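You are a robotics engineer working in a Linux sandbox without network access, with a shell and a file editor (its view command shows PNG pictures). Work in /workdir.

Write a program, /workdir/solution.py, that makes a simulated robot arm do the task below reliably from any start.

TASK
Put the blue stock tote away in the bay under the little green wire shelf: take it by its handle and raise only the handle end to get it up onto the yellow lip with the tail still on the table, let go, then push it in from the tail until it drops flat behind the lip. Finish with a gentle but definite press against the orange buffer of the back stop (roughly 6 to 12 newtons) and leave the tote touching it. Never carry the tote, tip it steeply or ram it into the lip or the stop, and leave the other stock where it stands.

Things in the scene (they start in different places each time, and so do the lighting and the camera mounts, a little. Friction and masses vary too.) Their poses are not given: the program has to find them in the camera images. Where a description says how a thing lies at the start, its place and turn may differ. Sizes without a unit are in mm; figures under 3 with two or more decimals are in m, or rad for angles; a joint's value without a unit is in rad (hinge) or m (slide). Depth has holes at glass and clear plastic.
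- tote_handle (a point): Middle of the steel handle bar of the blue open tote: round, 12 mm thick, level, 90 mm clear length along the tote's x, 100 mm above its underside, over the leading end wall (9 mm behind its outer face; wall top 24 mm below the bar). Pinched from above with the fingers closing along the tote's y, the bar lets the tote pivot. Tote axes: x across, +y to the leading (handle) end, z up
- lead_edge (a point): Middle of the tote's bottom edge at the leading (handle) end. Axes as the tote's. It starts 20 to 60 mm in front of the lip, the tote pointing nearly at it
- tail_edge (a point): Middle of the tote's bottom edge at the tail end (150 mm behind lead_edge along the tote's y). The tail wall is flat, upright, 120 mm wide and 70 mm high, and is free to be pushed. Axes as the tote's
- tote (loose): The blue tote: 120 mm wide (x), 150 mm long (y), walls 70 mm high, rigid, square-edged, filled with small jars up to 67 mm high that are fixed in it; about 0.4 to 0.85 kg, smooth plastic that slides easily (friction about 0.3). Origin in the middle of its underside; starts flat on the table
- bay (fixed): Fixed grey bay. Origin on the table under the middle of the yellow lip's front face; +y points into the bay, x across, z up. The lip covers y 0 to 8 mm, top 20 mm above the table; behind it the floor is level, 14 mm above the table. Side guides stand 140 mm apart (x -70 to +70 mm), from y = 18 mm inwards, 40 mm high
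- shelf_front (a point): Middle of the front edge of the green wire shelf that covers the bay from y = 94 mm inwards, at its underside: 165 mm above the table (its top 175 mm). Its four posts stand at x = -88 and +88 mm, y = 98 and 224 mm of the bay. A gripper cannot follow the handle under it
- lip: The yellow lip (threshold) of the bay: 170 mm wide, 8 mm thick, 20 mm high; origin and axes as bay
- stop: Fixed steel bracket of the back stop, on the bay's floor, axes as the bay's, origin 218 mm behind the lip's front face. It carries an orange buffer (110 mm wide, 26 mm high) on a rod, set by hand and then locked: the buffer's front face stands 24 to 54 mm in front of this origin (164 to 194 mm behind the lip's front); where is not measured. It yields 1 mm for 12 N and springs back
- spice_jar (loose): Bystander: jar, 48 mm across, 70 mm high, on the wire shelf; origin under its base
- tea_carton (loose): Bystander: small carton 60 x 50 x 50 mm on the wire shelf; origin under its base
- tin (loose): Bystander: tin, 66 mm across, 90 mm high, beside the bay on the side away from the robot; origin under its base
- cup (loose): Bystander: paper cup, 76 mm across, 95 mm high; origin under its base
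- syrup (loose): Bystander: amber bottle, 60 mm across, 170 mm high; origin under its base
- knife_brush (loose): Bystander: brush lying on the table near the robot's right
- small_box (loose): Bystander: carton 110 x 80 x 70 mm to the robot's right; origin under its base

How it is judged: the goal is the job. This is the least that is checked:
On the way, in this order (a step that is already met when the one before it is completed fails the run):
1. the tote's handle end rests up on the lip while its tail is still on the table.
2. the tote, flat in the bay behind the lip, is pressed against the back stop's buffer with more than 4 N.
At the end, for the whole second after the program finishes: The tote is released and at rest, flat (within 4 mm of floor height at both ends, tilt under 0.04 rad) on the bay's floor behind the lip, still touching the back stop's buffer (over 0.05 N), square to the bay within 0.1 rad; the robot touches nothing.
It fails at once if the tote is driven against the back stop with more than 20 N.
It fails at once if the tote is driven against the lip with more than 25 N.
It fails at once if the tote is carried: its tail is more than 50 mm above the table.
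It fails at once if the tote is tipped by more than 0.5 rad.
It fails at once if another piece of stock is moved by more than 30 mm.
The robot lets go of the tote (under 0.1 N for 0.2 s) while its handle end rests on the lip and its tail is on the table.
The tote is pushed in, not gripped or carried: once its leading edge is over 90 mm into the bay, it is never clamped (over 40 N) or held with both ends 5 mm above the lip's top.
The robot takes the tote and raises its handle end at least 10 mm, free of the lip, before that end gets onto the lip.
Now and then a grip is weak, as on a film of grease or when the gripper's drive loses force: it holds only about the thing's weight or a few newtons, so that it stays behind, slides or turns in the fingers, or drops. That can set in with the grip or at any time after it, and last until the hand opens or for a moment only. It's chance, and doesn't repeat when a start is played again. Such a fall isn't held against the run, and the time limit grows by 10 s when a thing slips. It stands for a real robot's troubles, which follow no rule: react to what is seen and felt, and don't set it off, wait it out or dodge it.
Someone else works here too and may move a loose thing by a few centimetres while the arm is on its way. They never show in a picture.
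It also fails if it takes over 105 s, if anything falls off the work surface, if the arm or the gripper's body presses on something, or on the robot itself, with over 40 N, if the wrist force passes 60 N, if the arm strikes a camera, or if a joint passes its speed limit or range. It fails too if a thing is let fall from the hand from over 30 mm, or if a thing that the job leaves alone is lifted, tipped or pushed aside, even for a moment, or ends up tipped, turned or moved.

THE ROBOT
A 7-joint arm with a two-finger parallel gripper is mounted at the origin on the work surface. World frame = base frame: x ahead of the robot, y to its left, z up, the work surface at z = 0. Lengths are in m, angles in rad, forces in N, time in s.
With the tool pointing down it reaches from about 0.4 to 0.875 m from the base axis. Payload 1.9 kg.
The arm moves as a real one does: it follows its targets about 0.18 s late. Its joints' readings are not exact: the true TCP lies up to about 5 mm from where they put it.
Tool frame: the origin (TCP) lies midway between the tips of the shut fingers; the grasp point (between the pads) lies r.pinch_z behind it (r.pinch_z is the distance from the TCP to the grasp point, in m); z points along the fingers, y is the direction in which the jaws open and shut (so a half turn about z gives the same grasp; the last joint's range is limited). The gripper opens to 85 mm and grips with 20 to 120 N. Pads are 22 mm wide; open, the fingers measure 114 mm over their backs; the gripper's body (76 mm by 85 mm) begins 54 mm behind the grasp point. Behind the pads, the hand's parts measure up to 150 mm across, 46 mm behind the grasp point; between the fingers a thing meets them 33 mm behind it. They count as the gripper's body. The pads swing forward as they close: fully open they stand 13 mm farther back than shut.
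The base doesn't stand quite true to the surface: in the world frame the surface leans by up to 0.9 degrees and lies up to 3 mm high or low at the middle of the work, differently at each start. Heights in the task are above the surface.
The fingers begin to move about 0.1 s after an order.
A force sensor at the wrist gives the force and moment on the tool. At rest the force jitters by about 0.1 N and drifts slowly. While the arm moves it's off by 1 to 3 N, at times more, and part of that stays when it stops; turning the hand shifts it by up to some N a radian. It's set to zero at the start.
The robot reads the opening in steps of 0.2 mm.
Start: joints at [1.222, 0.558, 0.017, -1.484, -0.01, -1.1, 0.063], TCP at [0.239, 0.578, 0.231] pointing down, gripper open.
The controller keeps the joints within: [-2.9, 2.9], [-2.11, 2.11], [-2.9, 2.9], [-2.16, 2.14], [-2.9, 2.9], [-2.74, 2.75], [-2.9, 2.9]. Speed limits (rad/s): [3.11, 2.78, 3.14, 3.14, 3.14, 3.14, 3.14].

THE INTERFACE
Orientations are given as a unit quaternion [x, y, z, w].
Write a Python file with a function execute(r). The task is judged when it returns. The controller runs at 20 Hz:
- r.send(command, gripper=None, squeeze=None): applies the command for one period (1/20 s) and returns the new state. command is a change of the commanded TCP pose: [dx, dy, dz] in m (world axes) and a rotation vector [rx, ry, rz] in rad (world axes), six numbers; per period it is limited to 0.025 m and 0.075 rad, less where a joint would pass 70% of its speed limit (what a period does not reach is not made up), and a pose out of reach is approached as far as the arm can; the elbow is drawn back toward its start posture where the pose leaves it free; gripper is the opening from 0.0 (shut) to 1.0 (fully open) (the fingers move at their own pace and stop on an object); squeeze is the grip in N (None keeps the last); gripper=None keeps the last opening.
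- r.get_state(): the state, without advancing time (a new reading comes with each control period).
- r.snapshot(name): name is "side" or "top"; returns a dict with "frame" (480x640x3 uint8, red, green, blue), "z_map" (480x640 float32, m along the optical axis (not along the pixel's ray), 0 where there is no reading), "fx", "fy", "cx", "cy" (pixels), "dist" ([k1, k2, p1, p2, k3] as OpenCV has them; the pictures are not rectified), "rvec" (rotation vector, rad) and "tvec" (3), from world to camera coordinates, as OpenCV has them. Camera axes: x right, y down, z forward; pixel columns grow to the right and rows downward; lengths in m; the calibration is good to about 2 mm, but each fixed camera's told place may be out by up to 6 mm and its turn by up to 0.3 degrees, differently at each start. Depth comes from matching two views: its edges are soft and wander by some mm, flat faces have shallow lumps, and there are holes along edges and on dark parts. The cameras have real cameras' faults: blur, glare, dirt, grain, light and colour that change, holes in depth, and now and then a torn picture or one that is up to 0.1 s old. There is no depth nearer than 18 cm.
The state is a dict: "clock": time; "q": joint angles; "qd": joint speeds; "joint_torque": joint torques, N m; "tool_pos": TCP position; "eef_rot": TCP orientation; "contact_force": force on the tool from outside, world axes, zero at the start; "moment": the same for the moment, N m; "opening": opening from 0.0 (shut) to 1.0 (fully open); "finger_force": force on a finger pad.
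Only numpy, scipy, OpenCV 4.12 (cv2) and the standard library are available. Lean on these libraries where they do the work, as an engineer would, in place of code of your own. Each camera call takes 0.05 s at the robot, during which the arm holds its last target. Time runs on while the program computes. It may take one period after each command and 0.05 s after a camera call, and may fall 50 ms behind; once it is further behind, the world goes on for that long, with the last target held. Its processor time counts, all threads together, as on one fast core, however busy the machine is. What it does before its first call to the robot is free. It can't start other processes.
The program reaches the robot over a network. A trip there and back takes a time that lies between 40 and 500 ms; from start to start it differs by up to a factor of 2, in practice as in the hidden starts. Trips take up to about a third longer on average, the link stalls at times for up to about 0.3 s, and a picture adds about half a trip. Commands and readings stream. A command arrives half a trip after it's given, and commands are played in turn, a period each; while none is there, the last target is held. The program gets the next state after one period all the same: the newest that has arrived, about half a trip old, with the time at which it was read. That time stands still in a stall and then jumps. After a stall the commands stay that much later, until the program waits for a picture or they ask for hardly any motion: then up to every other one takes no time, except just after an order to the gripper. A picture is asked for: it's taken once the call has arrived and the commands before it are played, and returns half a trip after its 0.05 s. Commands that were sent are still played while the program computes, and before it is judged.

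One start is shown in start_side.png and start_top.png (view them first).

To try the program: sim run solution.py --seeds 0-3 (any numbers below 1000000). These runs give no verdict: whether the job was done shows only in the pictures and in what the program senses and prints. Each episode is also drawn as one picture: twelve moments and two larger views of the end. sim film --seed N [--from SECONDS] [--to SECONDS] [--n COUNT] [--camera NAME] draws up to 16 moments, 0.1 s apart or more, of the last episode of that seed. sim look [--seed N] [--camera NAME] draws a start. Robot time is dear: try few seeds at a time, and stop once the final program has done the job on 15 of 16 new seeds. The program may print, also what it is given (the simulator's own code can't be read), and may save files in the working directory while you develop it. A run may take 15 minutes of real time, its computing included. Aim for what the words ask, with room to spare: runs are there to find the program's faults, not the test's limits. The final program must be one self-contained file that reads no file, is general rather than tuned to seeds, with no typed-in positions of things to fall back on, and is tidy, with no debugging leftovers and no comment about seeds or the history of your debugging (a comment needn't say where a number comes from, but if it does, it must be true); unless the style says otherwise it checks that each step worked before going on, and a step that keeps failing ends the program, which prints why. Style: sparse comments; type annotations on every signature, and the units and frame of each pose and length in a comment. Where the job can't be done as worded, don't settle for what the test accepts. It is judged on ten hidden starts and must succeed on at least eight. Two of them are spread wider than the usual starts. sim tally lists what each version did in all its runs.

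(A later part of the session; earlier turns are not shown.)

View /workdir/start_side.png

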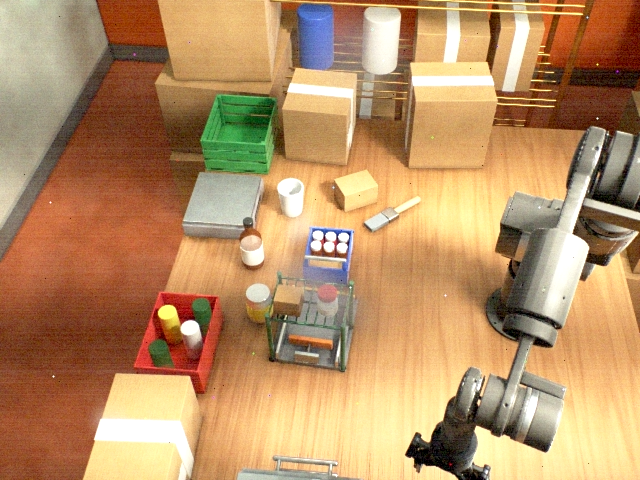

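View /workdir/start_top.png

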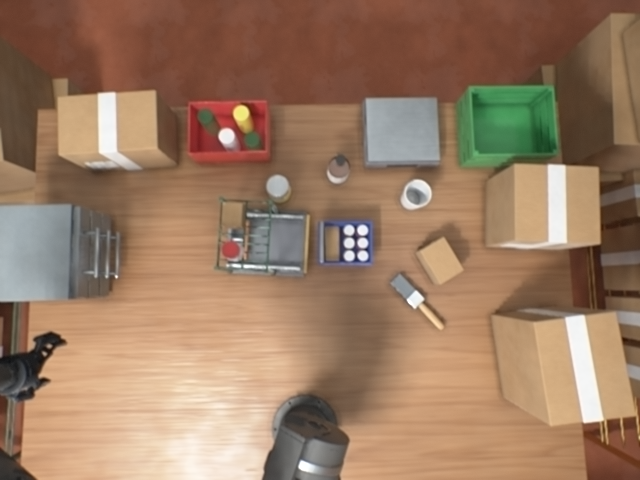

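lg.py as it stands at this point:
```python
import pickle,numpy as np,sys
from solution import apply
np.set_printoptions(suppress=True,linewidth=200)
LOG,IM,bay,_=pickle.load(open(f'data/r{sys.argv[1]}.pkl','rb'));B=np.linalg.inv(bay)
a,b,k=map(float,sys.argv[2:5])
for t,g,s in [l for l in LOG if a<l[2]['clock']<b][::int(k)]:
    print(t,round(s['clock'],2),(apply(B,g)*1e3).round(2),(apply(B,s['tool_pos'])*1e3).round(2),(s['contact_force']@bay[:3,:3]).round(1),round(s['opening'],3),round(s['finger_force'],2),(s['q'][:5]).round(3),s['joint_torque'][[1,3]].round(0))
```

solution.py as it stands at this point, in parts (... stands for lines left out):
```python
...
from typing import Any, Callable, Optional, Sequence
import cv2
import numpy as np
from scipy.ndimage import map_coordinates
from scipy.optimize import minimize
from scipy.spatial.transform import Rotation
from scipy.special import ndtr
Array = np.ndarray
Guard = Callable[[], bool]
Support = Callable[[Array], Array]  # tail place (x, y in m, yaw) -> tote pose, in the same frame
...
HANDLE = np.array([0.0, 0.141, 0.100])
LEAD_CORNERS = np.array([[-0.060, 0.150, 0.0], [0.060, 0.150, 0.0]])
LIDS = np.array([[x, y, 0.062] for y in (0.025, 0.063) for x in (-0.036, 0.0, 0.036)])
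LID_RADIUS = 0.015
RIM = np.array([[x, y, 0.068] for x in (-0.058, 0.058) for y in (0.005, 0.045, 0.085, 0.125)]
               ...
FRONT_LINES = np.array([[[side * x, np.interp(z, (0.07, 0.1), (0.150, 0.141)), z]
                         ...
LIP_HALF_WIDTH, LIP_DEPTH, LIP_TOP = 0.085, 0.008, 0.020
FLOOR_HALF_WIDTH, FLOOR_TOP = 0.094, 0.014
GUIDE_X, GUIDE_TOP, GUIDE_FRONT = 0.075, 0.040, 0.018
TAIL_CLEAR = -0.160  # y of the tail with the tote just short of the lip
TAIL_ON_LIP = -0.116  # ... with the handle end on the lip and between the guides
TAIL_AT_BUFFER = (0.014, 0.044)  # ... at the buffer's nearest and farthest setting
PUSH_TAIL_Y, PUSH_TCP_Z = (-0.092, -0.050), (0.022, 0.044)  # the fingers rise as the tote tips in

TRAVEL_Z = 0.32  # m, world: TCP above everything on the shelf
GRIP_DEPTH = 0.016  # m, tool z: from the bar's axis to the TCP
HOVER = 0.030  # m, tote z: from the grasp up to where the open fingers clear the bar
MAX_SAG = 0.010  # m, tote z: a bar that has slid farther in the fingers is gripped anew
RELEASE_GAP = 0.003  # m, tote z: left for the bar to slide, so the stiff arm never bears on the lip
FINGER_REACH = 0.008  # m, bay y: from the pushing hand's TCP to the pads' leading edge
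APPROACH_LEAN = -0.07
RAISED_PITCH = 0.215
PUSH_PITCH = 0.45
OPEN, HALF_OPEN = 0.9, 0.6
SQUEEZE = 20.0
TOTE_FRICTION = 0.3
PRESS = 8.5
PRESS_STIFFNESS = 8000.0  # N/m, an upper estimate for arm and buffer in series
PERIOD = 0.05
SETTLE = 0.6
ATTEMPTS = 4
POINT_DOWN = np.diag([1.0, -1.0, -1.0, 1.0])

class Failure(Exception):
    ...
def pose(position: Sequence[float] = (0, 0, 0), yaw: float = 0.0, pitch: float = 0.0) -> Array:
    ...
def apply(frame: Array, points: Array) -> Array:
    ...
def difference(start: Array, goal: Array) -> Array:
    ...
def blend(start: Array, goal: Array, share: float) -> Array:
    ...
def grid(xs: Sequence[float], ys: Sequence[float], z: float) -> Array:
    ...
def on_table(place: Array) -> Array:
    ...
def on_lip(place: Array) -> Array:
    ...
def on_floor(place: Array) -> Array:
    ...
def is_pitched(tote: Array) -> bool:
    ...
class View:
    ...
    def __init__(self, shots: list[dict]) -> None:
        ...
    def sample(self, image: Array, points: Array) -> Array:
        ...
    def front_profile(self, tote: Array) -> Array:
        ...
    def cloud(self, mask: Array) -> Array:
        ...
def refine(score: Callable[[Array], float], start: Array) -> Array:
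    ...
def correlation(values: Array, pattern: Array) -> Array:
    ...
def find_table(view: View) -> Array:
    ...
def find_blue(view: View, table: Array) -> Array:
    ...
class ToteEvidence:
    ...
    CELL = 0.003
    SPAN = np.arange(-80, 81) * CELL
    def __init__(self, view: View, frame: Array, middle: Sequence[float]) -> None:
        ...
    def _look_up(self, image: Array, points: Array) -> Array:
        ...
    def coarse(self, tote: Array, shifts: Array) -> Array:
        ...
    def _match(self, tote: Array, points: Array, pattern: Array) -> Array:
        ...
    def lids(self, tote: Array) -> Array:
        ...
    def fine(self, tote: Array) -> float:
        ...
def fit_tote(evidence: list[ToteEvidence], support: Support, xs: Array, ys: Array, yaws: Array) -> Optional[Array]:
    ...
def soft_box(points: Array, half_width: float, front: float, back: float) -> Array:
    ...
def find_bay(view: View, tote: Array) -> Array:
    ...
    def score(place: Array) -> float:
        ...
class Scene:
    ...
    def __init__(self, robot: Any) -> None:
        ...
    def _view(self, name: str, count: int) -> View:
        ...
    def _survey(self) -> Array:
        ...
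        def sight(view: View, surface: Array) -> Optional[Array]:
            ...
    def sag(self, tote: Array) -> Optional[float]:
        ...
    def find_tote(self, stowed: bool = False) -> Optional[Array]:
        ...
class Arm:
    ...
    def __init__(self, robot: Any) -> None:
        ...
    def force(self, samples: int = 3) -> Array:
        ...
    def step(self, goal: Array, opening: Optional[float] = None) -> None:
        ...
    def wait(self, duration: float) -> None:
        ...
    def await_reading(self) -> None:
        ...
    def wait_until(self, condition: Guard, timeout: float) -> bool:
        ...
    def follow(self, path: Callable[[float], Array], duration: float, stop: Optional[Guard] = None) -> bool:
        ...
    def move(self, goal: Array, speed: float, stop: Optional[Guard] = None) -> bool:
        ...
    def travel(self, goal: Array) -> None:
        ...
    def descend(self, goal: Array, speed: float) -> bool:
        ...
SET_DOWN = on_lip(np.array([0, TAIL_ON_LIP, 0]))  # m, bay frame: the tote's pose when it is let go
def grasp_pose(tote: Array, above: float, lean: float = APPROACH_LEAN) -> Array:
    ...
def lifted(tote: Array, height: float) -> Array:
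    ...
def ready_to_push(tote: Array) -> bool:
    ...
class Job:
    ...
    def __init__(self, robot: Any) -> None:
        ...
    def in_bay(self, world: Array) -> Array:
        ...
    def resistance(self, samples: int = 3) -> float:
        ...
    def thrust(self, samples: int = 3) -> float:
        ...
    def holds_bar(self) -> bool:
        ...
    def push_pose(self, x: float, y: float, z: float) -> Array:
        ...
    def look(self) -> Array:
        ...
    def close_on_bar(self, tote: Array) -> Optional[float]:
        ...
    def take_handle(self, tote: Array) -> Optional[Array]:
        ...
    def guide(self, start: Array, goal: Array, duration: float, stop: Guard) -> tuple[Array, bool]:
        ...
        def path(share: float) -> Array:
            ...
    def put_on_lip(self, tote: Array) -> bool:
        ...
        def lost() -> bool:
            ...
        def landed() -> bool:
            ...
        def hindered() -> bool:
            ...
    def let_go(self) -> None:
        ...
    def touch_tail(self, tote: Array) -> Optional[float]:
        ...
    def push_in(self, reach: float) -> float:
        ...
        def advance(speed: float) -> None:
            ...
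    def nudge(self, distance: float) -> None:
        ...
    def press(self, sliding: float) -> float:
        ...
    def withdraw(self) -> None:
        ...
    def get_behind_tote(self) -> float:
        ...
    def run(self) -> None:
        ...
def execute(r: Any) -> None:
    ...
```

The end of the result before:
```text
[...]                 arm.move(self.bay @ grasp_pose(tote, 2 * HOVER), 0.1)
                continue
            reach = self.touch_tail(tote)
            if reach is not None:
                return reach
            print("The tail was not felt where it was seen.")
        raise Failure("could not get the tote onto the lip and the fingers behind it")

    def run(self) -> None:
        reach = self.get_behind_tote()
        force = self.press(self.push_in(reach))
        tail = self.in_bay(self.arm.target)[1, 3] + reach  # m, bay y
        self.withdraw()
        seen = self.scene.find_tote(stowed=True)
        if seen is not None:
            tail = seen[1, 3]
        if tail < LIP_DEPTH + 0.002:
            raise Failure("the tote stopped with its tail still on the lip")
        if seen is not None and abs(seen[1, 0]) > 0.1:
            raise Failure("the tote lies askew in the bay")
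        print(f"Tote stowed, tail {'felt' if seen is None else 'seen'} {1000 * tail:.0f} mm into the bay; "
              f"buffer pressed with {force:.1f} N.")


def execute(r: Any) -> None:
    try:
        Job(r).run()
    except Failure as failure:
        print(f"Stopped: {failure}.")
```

```bash
cd /workdir; sed -i 's/^APPROACH_LEAN = -0.07$/&  # rad, about tote x: the hand before it grips/; s/^RAISED_PITCH = 0.215$/&  # rad: the tote, its leading edge clear of the lip/; s/^PUSH_PITCH = 0.45$/&  # rad, about bay x: the pushing hand leans away from the shelf/; s/^SQUEEZE = 20.0$/&  # N/; s/^PRESS = 8.5$/&  # N/; s/so the stiff arm never bears on the lip/to keep the stiff arm off the lip/' solution.py; sim run solution.py --seeds 100-107
```

```text
seed 100: ran (59.58 s, 0.8 s of it while the program computed)
  peaks (forces smoothed over 0.04 s; joint_speed as a share of its limit): {'wrist_N': 10.91, 'joint_speed': 0.32}
  printed:
    Tote stowed, tail seen 21 mm into the bay; buffer pressed with 7.8 N.
seed 101: ran (74.73 s, 2.02 s of it while the program computed)
  peaks (forces smoothed over 0.04 s; joint_speed as a share of its limit): {'wrist_N': 11.84, 'joint_speed': 0.31}
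  printed:
    The handle slipped.
    Tote stowed, tail seen 24 mm into the bay; buffer pressed with 8.4 N.
seed 102: ran (64.18 s, 0.92 s of it while the program computed)
  peaks (forces smoothed over 0.04 s; joint_speed as a share of its limit): {'wrist_N': 13.46, 'joint_speed': 0.36}
  printed:
    Tote stowed, tail seen 25 mm into the bay; buffer pressed with 10.1 N.
seed 103: ran (54.06 s, 0.6 s of it while the program computed)
  peaks (forces smoothed over 0.04 s; joint_speed as a share of its limit): {'wrist_N': 10.96, 'joint_speed': 0.32}
  printed:
    Tote stowed, tail seen 14 mm into the bay; buffer pressed with 6.1 N.
seed 104: ran (59.95 s, 1.86 s of it while the program computed)
  peaks (forces smoothed over 0.04 s; joint_speed as a share of its limit): {'wrist_N': 11.74, 'joint_speed': 0.32}
  printed:
    The handle slipped.
    Tote stowed, tail seen 10 mm into the bay; buffer pressed with 7.3 N.
seed 105: ran (61.13 s, 0.86 s of it while the program computed)
  peaks (forces smoothed over 0.04 s; joint_speed as a share of its limit): {'wrist_N': 10.14, 'joint_speed': 0.34}
  printed:
    Tote stowed, tail seen 27 mm into the bay; buffer pressed with 8.5 N.
seed 106: ran (81.6 s, 1.63 s of it while the program computed)
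  peaks (forces smoothed over 0.04 s; joint_speed as a share of its limit): {'wrist_N': 11.97, 'joint_speed': 0.34}
  printed:
    The handle slipped.
    Tote stowed, tail seen 28 mm into the bay; buffer pressed with 7.5 N.
seed 107: ran (75.77 s, 0.84 s of it while the program computed)
  peaks (forces smoothed over 0.04 s; joint_speed as a share of its limit): {'wrist_N': 12.46, 'joint_speed': 0.31}
  printed:
    Tote stowed, tail seen 41 mm into the bay; buffer pressed with 8.8 N.
seed 100 drawn, picture: /workdir/pics/film_38_100.png
seed 101 drawn, picture: /workdir/pics/film_38_101.png
seed 102 drawn, picture: /workdir/pics/film_38_102.png
seed 103 drawn, picture: /workdir/pics/film_38_103.png
seed 104 drawn, picture: /workdir/pics/film_38_104.png
seed 105 drawn, picture: /workdir/pics/film_38_105.png
seed 106 drawn, picture: /workdir/pics/film_38_106.png
seed 107 drawn, picture: /workdir/pics/film_38_107.png
8 run
```

```bash
cd /workdir; cat solution.py dbg_tail.py > dbg.py; sim run dbg.py --seeds 103-104
```

View /workdir/pics/film_38_104.png

```text
seed 103: ran (54.66 s, 0.78 s of it while the program computed)
  peaks (forces smoothed over 0.04 s; joint_speed as a share of its limit): {'wrist_N': 11.81, 'joint_speed': 0.33}
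  printed:
      8.1 find_tote   x5.3 y-189.0 yaw-0.078 p0.000
     13.0 find_tote   x6.4 y-185.0 yaw-0.073 p0.000
     13.0 take_handle x6.4 y-185.0 yaw-0.073 p0.019 Fy -4.0 0.1 Fz -2.7 0.6 end [-0.5 -1.2 -2.1] op0.129 ff21.6
     14.5 guide       x6.4 y-185.0 yaw-0.073 p0.213 True Fy -1.6 1.1 Fz -2.8 -0.3 end [ 0.1 -0.8 -0.9] op0.129 ff21.8
     15.8 guide       x0.0 y-185.0 yaw0.000 p0.213 True Fy -1.3 0.4 Fz -2.0 0.6 end [ 1.2 -0.   0.3] op0.129 ff22.0
     16.4 sag         0.0030
     20.9 guide       x0.0 y-116.0 yaw0.000 p0.213 True Fy -1.7 1.2 Fz -2.0 1.4 end [-0.3 -1.4 -1.5] op0.129 ff21.7
     21.9 guide       x0.0 y-116.0 yaw0.000 p0.191 True Fy -1.7 -0.9 Fz -1.8 -1.0 end [-0.8 -0.9 -1. ] op0.129 ff21.7
     23.8 let_go      None Fy -0.7 1.5 Fz -1.1 1.7 end [-0.6  0.3 -0.5] op0.601 ff0.0
     27.0 find_tote   x0.6 y-115.2 yaw0.008 p0.171
     32.1 touch_tail  0.0091 Fy -0.9 0.9 Fz -1.2 0.5 end [-0.  -0.9 -0.2] op0.601 ff0.6
     44.1 push_in     1.1670 Fy -4.1 0.5 Fz -1.5 1.0 end [-0.9 -4.1  0.4] op0.601 ff2.2
     48.3 press       8.0841 Fy -10.4 -2.6 Fz -0.1 3.8 end [ -2.2 -10.4   3.7] op0.601 ff5.4
     52.8 withdraw    None Fy -10.5 0.8 Fz -1.0 3.8 end [ 0.2  0.5 -0.3] op0.601 ff0.0
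     53.3 find_tote   x-0.2 y14.3 yaw0.007 p0.000
    Tote stowed, tail seen 14 mm into the bay; buffer pressed with 8.1 N.
    data/r296953.pkl ['top', 'side'] bay x525.4 y3.7 yaw-0.106 p0.006 corr -0.0035 start x5.2 y-188.7 yaw-0.080 p-0.000
seed 104: ran (60.49 s, 6.04 s of it while the program computed)
  peaks (forces smoothed over 0.04 s; joint_speed as a share of its limit): {'wrist_N': 2.12, 'joint_speed': 0.7}
  printed:
     12.9 find_tote   x-128.8 y-201.0 yaw-0.156 p0.000
     17.0 take_handle None Fy -0.9 -0.1 Fz -0.5 0.4 end [ 0.2 -0.3 -0.1] op0.000 ff0.0
    The grip missed the handle.
     18.7 let_go      None Fy -0.7 0.5 Fz -0.7 0.1 end [ 0.6 -0.7 -0.4] op0.601 ff0.0
     19.7 find_tote   x-128.6 y-201.4 yaw-0.150 p0.000
     22.0 find_tote   None
     28.3 find_tote   x-92.9 y-207.0 yaw-0.155 p0.000
     35.2 find_tote   x-128.6 y-201.0 yaw-0.146 p0.000
     36.5 find_tote   x-93.0 y-207.1 yaw-0.159 p0.000
     37.8 find_tote   x-128.5 y-201.2 yaw-0.151 p0.000
     37.8 take_handle None Fy -1.8 1.2 Fz -2.1 1.9 end [ 0.3 -0.7  0.1] op0.901 ff0.0
    The grip missed the handle.
     39.3 let_go      None Fy -1.4 -0.4 Fz -0.5 0.2 end [ 0.4 -0.6  0.2] op0.601 ff0.0
     40.0 find_tote   x-128.8 y-201.4 yaw-0.152 p0.000
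     41.9 find_tote   x-92.8 y-207.0 yaw-0.156 p0.000
     44.0 find_tote   x-128.7 y-200.8 yaw-0.148 p0.000
     45.3 find_tote   x-93.2 y-207.2 yaw-0.166 p0.000
     46.8 find_tote   x-128.6 y-201.0 yaw-0.153 p0.000
     46.8 take_handle None Fy -1.2 -0.1 Fz -0.7 0.6 end [-0.6 -0.2 -0.5] op0.901 ff0.0
    The grip missed the handle.
     48.3 let_go      None Fy -1.0 -0.2 Fz -0.5 0.8 end [ 0.1 -0.9  0.8] op0.601 ff0.0
     49.1 find_tote   x-128.7 y-201.2 yaw-0.151 p0.000
     50.9 find_tote   x-93.0 y-207.2 yaw-0.159 p0.000
     53.3 find_tote   x-128.3 y-200.6 yaw-0.132 p0.000
     54.8 find_tote   x-92.7 y-206.9 yaw-0.151 p0.000
     56.8 find_tote   x-128.8 y-200.8 yaw-0.151 p0.000
     56.8 take_handle None Fy -1.3 0.0 Fz -0.6 0.8 end [ 0.6 -0.3  0. ] op0.901 ff0.0
    The grip missed the handle.
     58.3 let_go      None Fy -0.6 0.4 Fz -0.7 0.5 end [ 0.5 -0.3  0.2] op0.601 ff0.0
     59.1 find_tote   x-128.8 y-201.4 yaw-0.151 p0.000
    Stopped: could not get the tote onto the lip and the fingers behind it.
    data/r499812.pkl ['top', 'side'] bay x308.3 y-304.9 yaw3.092 p-0.005 corr 0.0 start x-128.6 y-201.3 yaw-0.155 p0.000
seed 103 drawn, picture: /workdir/pics/film_40_103.png
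seed 104 drawn, picture: /workdir/pics/film_40_104.png
2 run
```

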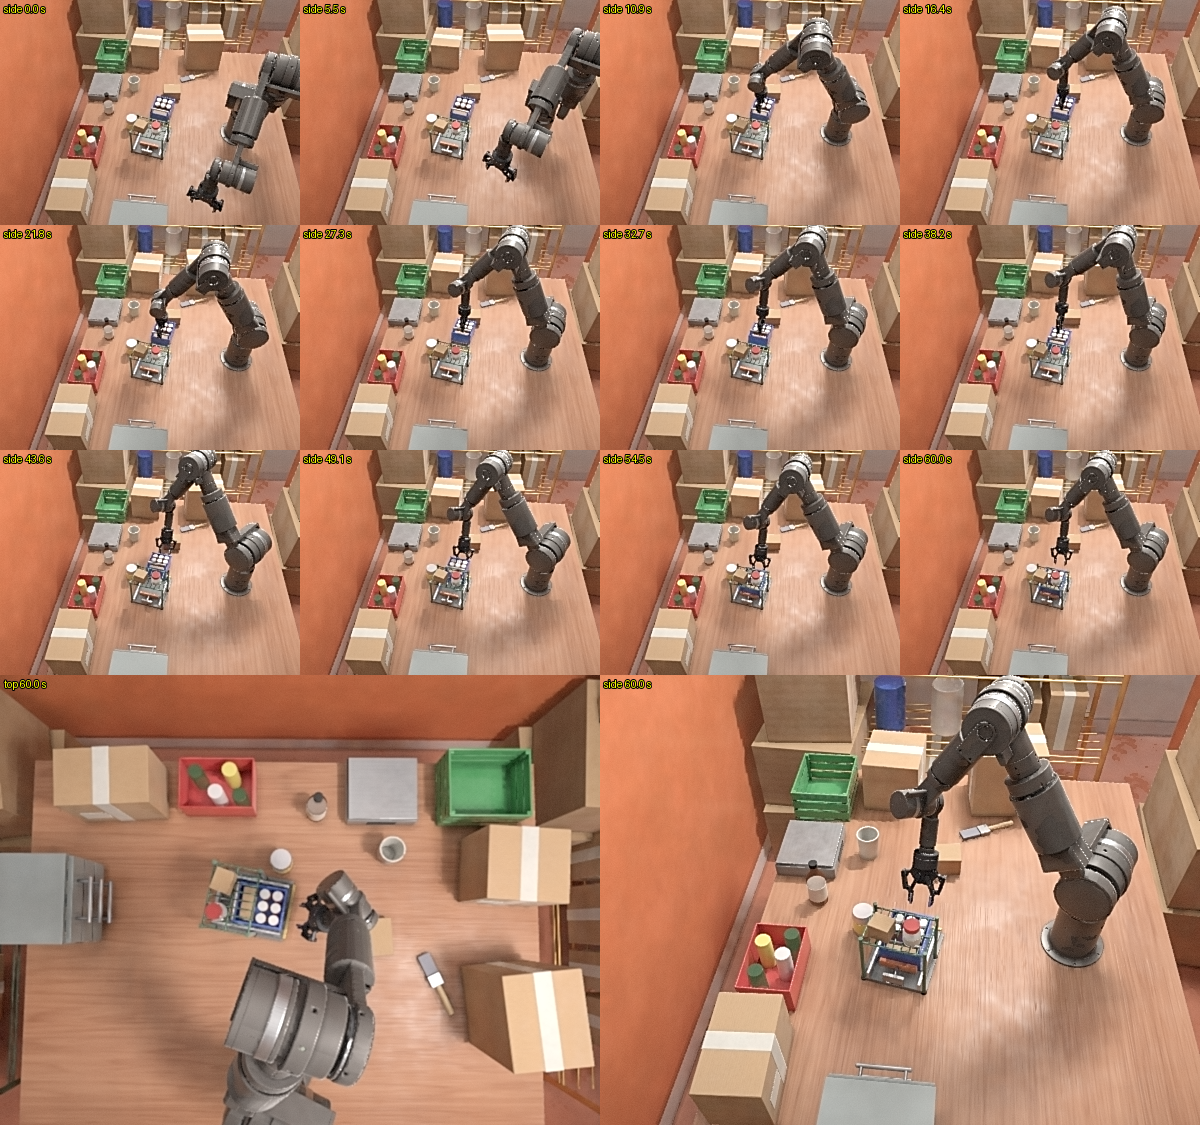

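```bash
cd /workdir; cat > v7.py <<'E'
import pickle
from solution import *
L,IM,_,_=pickle.load(open('data/r499812.pkl','rb'))
o=[]
for n,sl in(('top',np.s_[160:340,190:450]),('side',np.s_[170:350,220:480])):
    v=View([x for t,c,x in IM[:6] if c==n]);g=lambda a:np.dstack([a]*3)
    o.append(np.hstack([v.rgb[sl],g(128+v.blue[sl]*800)]).clip(0,255))
    print(find_blue(v,find_table(v)),find_table(v)[2])
print([(t,c) for t,c,x in IM])
cv2.imwrite('pics/a.png',cv2.resize(np.vstack(o),None,fx=3,fy=3)[...,::-1].astype('u1'))
E
python3 v7.py; python3 lg.py 296953 38 49 4 | cut -c1-100
```

View /workdir/pics/a.png

```text
[ 0.45141335 -0.16253121] [-0.01038313  0.00705842  0.99992118  0.00210627]
[ 0.46692061 -0.07853412] [-0.01298529  0.00466526  0.9999048   0.00787354]
[('', 'top'), ('', 'top'), ('', 'top'), ('', 'side'), ('', 'side'), ('', 'side'), ('', 'top'), ('', 'top'), ('', 'top'), ('', 'side'), ('', 'side'), ('', 'side'), ('', 'top'), ('', 'top'), ('', 'top'), ('', 'side'), ('', 'side'), ('', 'side'), ('find_tote', 'top'), ('find_tote', 'side'), ('find_tote', 'top'), ('find_tote', 'side'), ('find_tote', 'top'), ('find_tote', 'side')]
push_in 38.02 [ 0.   -8.09 44.  ] [  0.17 -13.72  44.94] [-0.  -0.8 -0.7] 0.601 0.47 [-0.396  0.695 
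push_in 38.21 [-0.   -5.35 44.  ] [ 0.17 -9.94 44.94] [-0.2 -0.5 -0.7] 0.601 0.48 [-0.389  0.694  0.
push_in 38.41 [ 0.   -3.56 44.  ] [ 0.15 -6.54 44.95] [-0.1 -0.6 -0.7] 0.601 0.48 [-0.383  0.694  0.
push_in 38.62 [ 0.   -2.38 44.  ] [ 0.13 -4.63 44.9 ] [ 0.  -1.1 -0.4] 0.601 0.57 [-0.378  0.693  0.
push_in 38.81 [ 0.   -1.61 44.  ] [ 0.1  -3.13 44.89] [-0.1 -0.5 -0.6] 0.601 0.49 [-0.375  0.693  0.
push_in 39.01 [ 0.   -1.01 44.  ] [ 0.14 -1.81 44.92] [ 0.  -0.7 -1. ] 0.601 0.49 [-0.373  0.693  0.
push_in 39.22 [ 0.   -0.41 44.  ] [ 0.19 -0.78 44.96] [ 0.1 -0.7 -0.8] 0.601 0.49 [-0.372  0.693  0.
push_in 39.42 [ 0.    0.04 44.  ] [ 0.12 -0.49 44.96] [ 0.2  0.1 -0.1] 0.601 0.1 [-0.37   0.693  0.2
push_in 39.62 [ 0.    0.34 44.  ] [ 0.05 -0.16 44.95] [ 0.2 -0.8 -0.3] 0.601 0.55 [-0.369  0.693  0.
push_in 39.81 [ 0.    0.64 44.  ] [ 0.29  0.45 44.96] [ 0.  -0.5 -0.5] 0.601 0.45 [-0.368  0.693  0.
push_in 40.01 [ 0.    0.94 44.  ] [ 0.22  0.73 44.94] [ 0.1 -0.8 -0.5] 0.601 0.51 [-0.367  0.693  0.
push_in 40.21 [-0.    1.24 44.  ] [ 0.14  0.92 44.91] [ 0.4 -0.8 -0.2] 0.601 0.55 [-0.366  0.693  0.
push_in 40.4 [-0.    1.54 44.  ] [ 0.18  1.47 44.98] [ 0.1 -0.7 -0.8] 0.601 0.5 [-0.365  0.693  0.21
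push_in 40.61 [ 0.    1.84 44.  ] [ 0.1   1.69 44.95] [ 0.4 -0.9 -0.7] 0.601 0.5 [-0.364  0.693  0.2
push_in 40.82 [ 0.    2.14 44.  ] [ 0.03  1.91 44.92] [ 0.4 -0.7 -0.8] 0.601 0.49 [-0.363  0.693  0.
push_in 41.02 [ 0.    2.44 44.  ] [ 0.29  2.34 44.94] [ 0.2 -1.2 -0.5] 0.601 0.69 [-0.363  0.693  0.
push_in 41.22 [ 0.    2.74 44.  ] [ 0.23  2.54 44.92] [ 0.2 -1.1 -0.3] 0.601 0.67 [-0.362  0.693  0.
push_in 41.42 [ 0.    3.04 44.  ] [ 0.17  2.78 44.9 ] [ 0.3 -1.2 -0.2] 0.601 0.71 [-0.361  0.693  0.
push_in 41.62 [ 0.    3.34 44.  ] [ 0.11  3.03 44.89] [ 0.4 -1.6 -0.2] 0.601 0.81 [-0.36   0.693  0.
push_in 41.81 [ 0.    3.64 44.  ] [ 0.15  3.64 44.96] [ 0.2 -1.  -0.9] 0.601 0.6 [-0.36   0.693  0.2
push_in 42.02 [ 0.    3.94 44.  ] [ 0.09  3.84 44.94] [ 0.2 -0.9 -0.6] 0.601 0.63 [-0.359  0.693  0.
push_in 42.19 [-0.    4.24 44.  ] [ 0.23  3.98 44.89] [-0.2 -1.2  0.1] 0.601 0.68 [-0.358  0.693  0.
push_in 42.41 [-0.    4.54 44.  ] [ 0.23  4.14 44.85] [ 0.  -1.4  0.3] 0.601 0.79 [-0.358  0.693  0.
push_in 42.62 [ 0.    4.84 44.  ] [ 0.29  4.88 44.93] [ 0.2 -1.  -0.8] 0.601 0.6 [-0.357  0.693  0.2
push_in 42.81 [ 0.    5.14 44.  ] [ 0.25  5.2  44.93] [ 0.2 -1.  -0.7] 0.601 0.62 [-0.356  0.693  0.
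push_in 43.02 [ 0.    5.44 44.  ] [ 0.21  5.53 44.93] [ 0.3 -1.1 -0.7] 0.601 0.63 [-0.355  0.693  0.
push_in 43.2 [ 0.    5.74 44.  ] [ 0.32  5.44 44.84] [ 0.3  0.3 -0.4] 0.601 0.0 [-0.355  0.693  0.21
push_in 43.39 [ 0.    6.04 44.  ] [-0.55  5.87 44.93] [ 0.2 -0.5 -0.9] 0.601 0.55 [-0.354  0.692  0.
push_in 43.62 [ 0.    6.34 44.  ] [-0.53  6.11 45.01] [ 0.  -1.5 -1. ] 0.601 0.91 [-0.354  0.692  0.
push_in 43.77 [ 0.    6.64 44.  ] [-0.39  6.25 44.97] [-0.7 -2.4  0. ] 0.601 1.36 [-0.353  0.692  0.
push_in 44.0 [ 0.    6.72 44.  ] [-0.36  6.5  44.95] [-0.9 -3.9  0.2] 0.601 2.08 [-0.353  0.692  0.2
press 44.22 [ 0.    6.79 44.  ] [-0.37  6.7  44.94] [-1.1 -4.8  0.5] 0.601 2.6 [-0.352  0.692  0.209
press 44.42 [ 0.    6.79 44.  ] [-0.36  6.81 44.94] [-1.3 -5.5  0.9] 0.601 2.91 [-0.352  0.692  0.20
press 44.61 [ 0.    6.79 44.  ] [-0.37  6.84 44.93] [-1.4 -5.6  0.9] 0.601 3.0 [-0.352  0.692  0.209
press 44.81 [ 0.    7.19 44.  ] [-0.42  6.73 44.9 ] [-0.6 -3.3  0.9] 0.601 1.83 [-0.351  0.692  0.20
press 45.01 [ 0.    7.33 44.  ] [-0.39  6.83 44.94] [-1.7 -4.7  0.2] 0.601 2.51 [-0.351  0.692  0.20
press 45.22 [ 0.    7.33 44.  ] [-0.38  6.84 44.95] [-1.9 -5.2  0.1] 0.601 2.72 [-0.351  0.692  0.20
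press 45.41 [ 0.    7.33 44.  ] [-0.38  6.85 44.94] [-2.  -5.3  0.2] 0.601 2.8 [-0.351  0.692  0.208
press 45.62 [ 0.    7.74 44.  ] [-0.37  6.86 44.95] [-2.  -5.2  0.1] 0.601 2.83 [-0.351  0.692  0.20
press 45.8 [ 0.    7.88 44.  ] [-0.41  7.2  44.95] [-1.7 -6.8  0.1] 0.601 3.64 [-0.351  0.692  0.208
press 46.01 [ 0.    7.88 44.  ] [-0.36  7.49 44.92] [-3.1 -8.4  1.2] 0.601 4.35 [-0.35   0.692  0.20
press 46.2 [ 0.    7.88 44.  ] [-0.41  7.4  44.89] [-2.  -6.4  1.9] 0.601 3.35 [-0.349  0.692  0.207
press 46.42 [ 0.    8.24 44.  ] [-0.42  7.4  44.89] [-1.7 -6.1  1.9] 0.601 3.27 [-0.349  0.692  0.20
press 46.61 [ 0.    8.35 44.  ] [-0.42  7.42 44.88] [-1.5 -6.9  2.1] 0.601 3.64 [-0.349  0.692  0.20
press 46.82 [ 0.    8.35 44.  ] [-0.45  7.45 44.87] [-1.2 -7.8  2.6] 0.601 4.14 [-0.349  0.692  0.20
press 47.0 [ 0.    8.35 44.  ] [-0.39  7.45 44.84] [-2.3 -7.9  3.2] 0.601 4.17 [-0.349  0.692  0.207
press 47.21 [ 0.    8.35 44.  ] [-0.39  7.46 44.84] [-2.2 -8.1  3.2] 0.601 4.22 [-0.349  0.692  0.20
press 47.42 [-0.    8.69 44.  ] [-0.39  7.46 44.84] [-2.3 -8.2  3.2] 0.601 4.26 [-0.349  0.692  0.20
press 47.62 [-0.    8.69 44.  ] [-0.4   7.51 44.84] [-2.5 -9.7  3.6] 0.601 5.04 [-0.349  0.692  0.20
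press 47.81 [-0.    8.69 44.  ] [-0.4   7.57 44.84] [ -2.2 -10.1   3.7] 0.601 5.24 [-0.348  0.692  0
press 48.02 [-0.    8.69 44.  ] [-0.4   7.58 44.84] [ -2.2 -10.3   3.6] 0.601 5.31 [-0.348  0.692  0
press 48.22 [-0.    8.69 44.  ] [-0.39  7.57 44.84] [ -2.2 -10.4   3.8] 0.601 5.37 [-0.348  0.692  0
withdraw 48.42 [-0.    8.49 44.  ] [-0.4   7.59 44.84] [ -2.2 -10.3   3.7] 0.601 5.33 [-0.348  0.692
withdraw 48.62 [-0.    8.09 44.  ] [-0.4   7.6  44.84] [ -2.2 -10.5   3.7] 0.601 5.41 [-0.348  0.692
withdraw 48.81 [-0.    7.69 44.  ] [-0.4   7.59 44.84] [ -2.2 -10.5   3.6] 0.601 5.41 [-0.348  0.692
```

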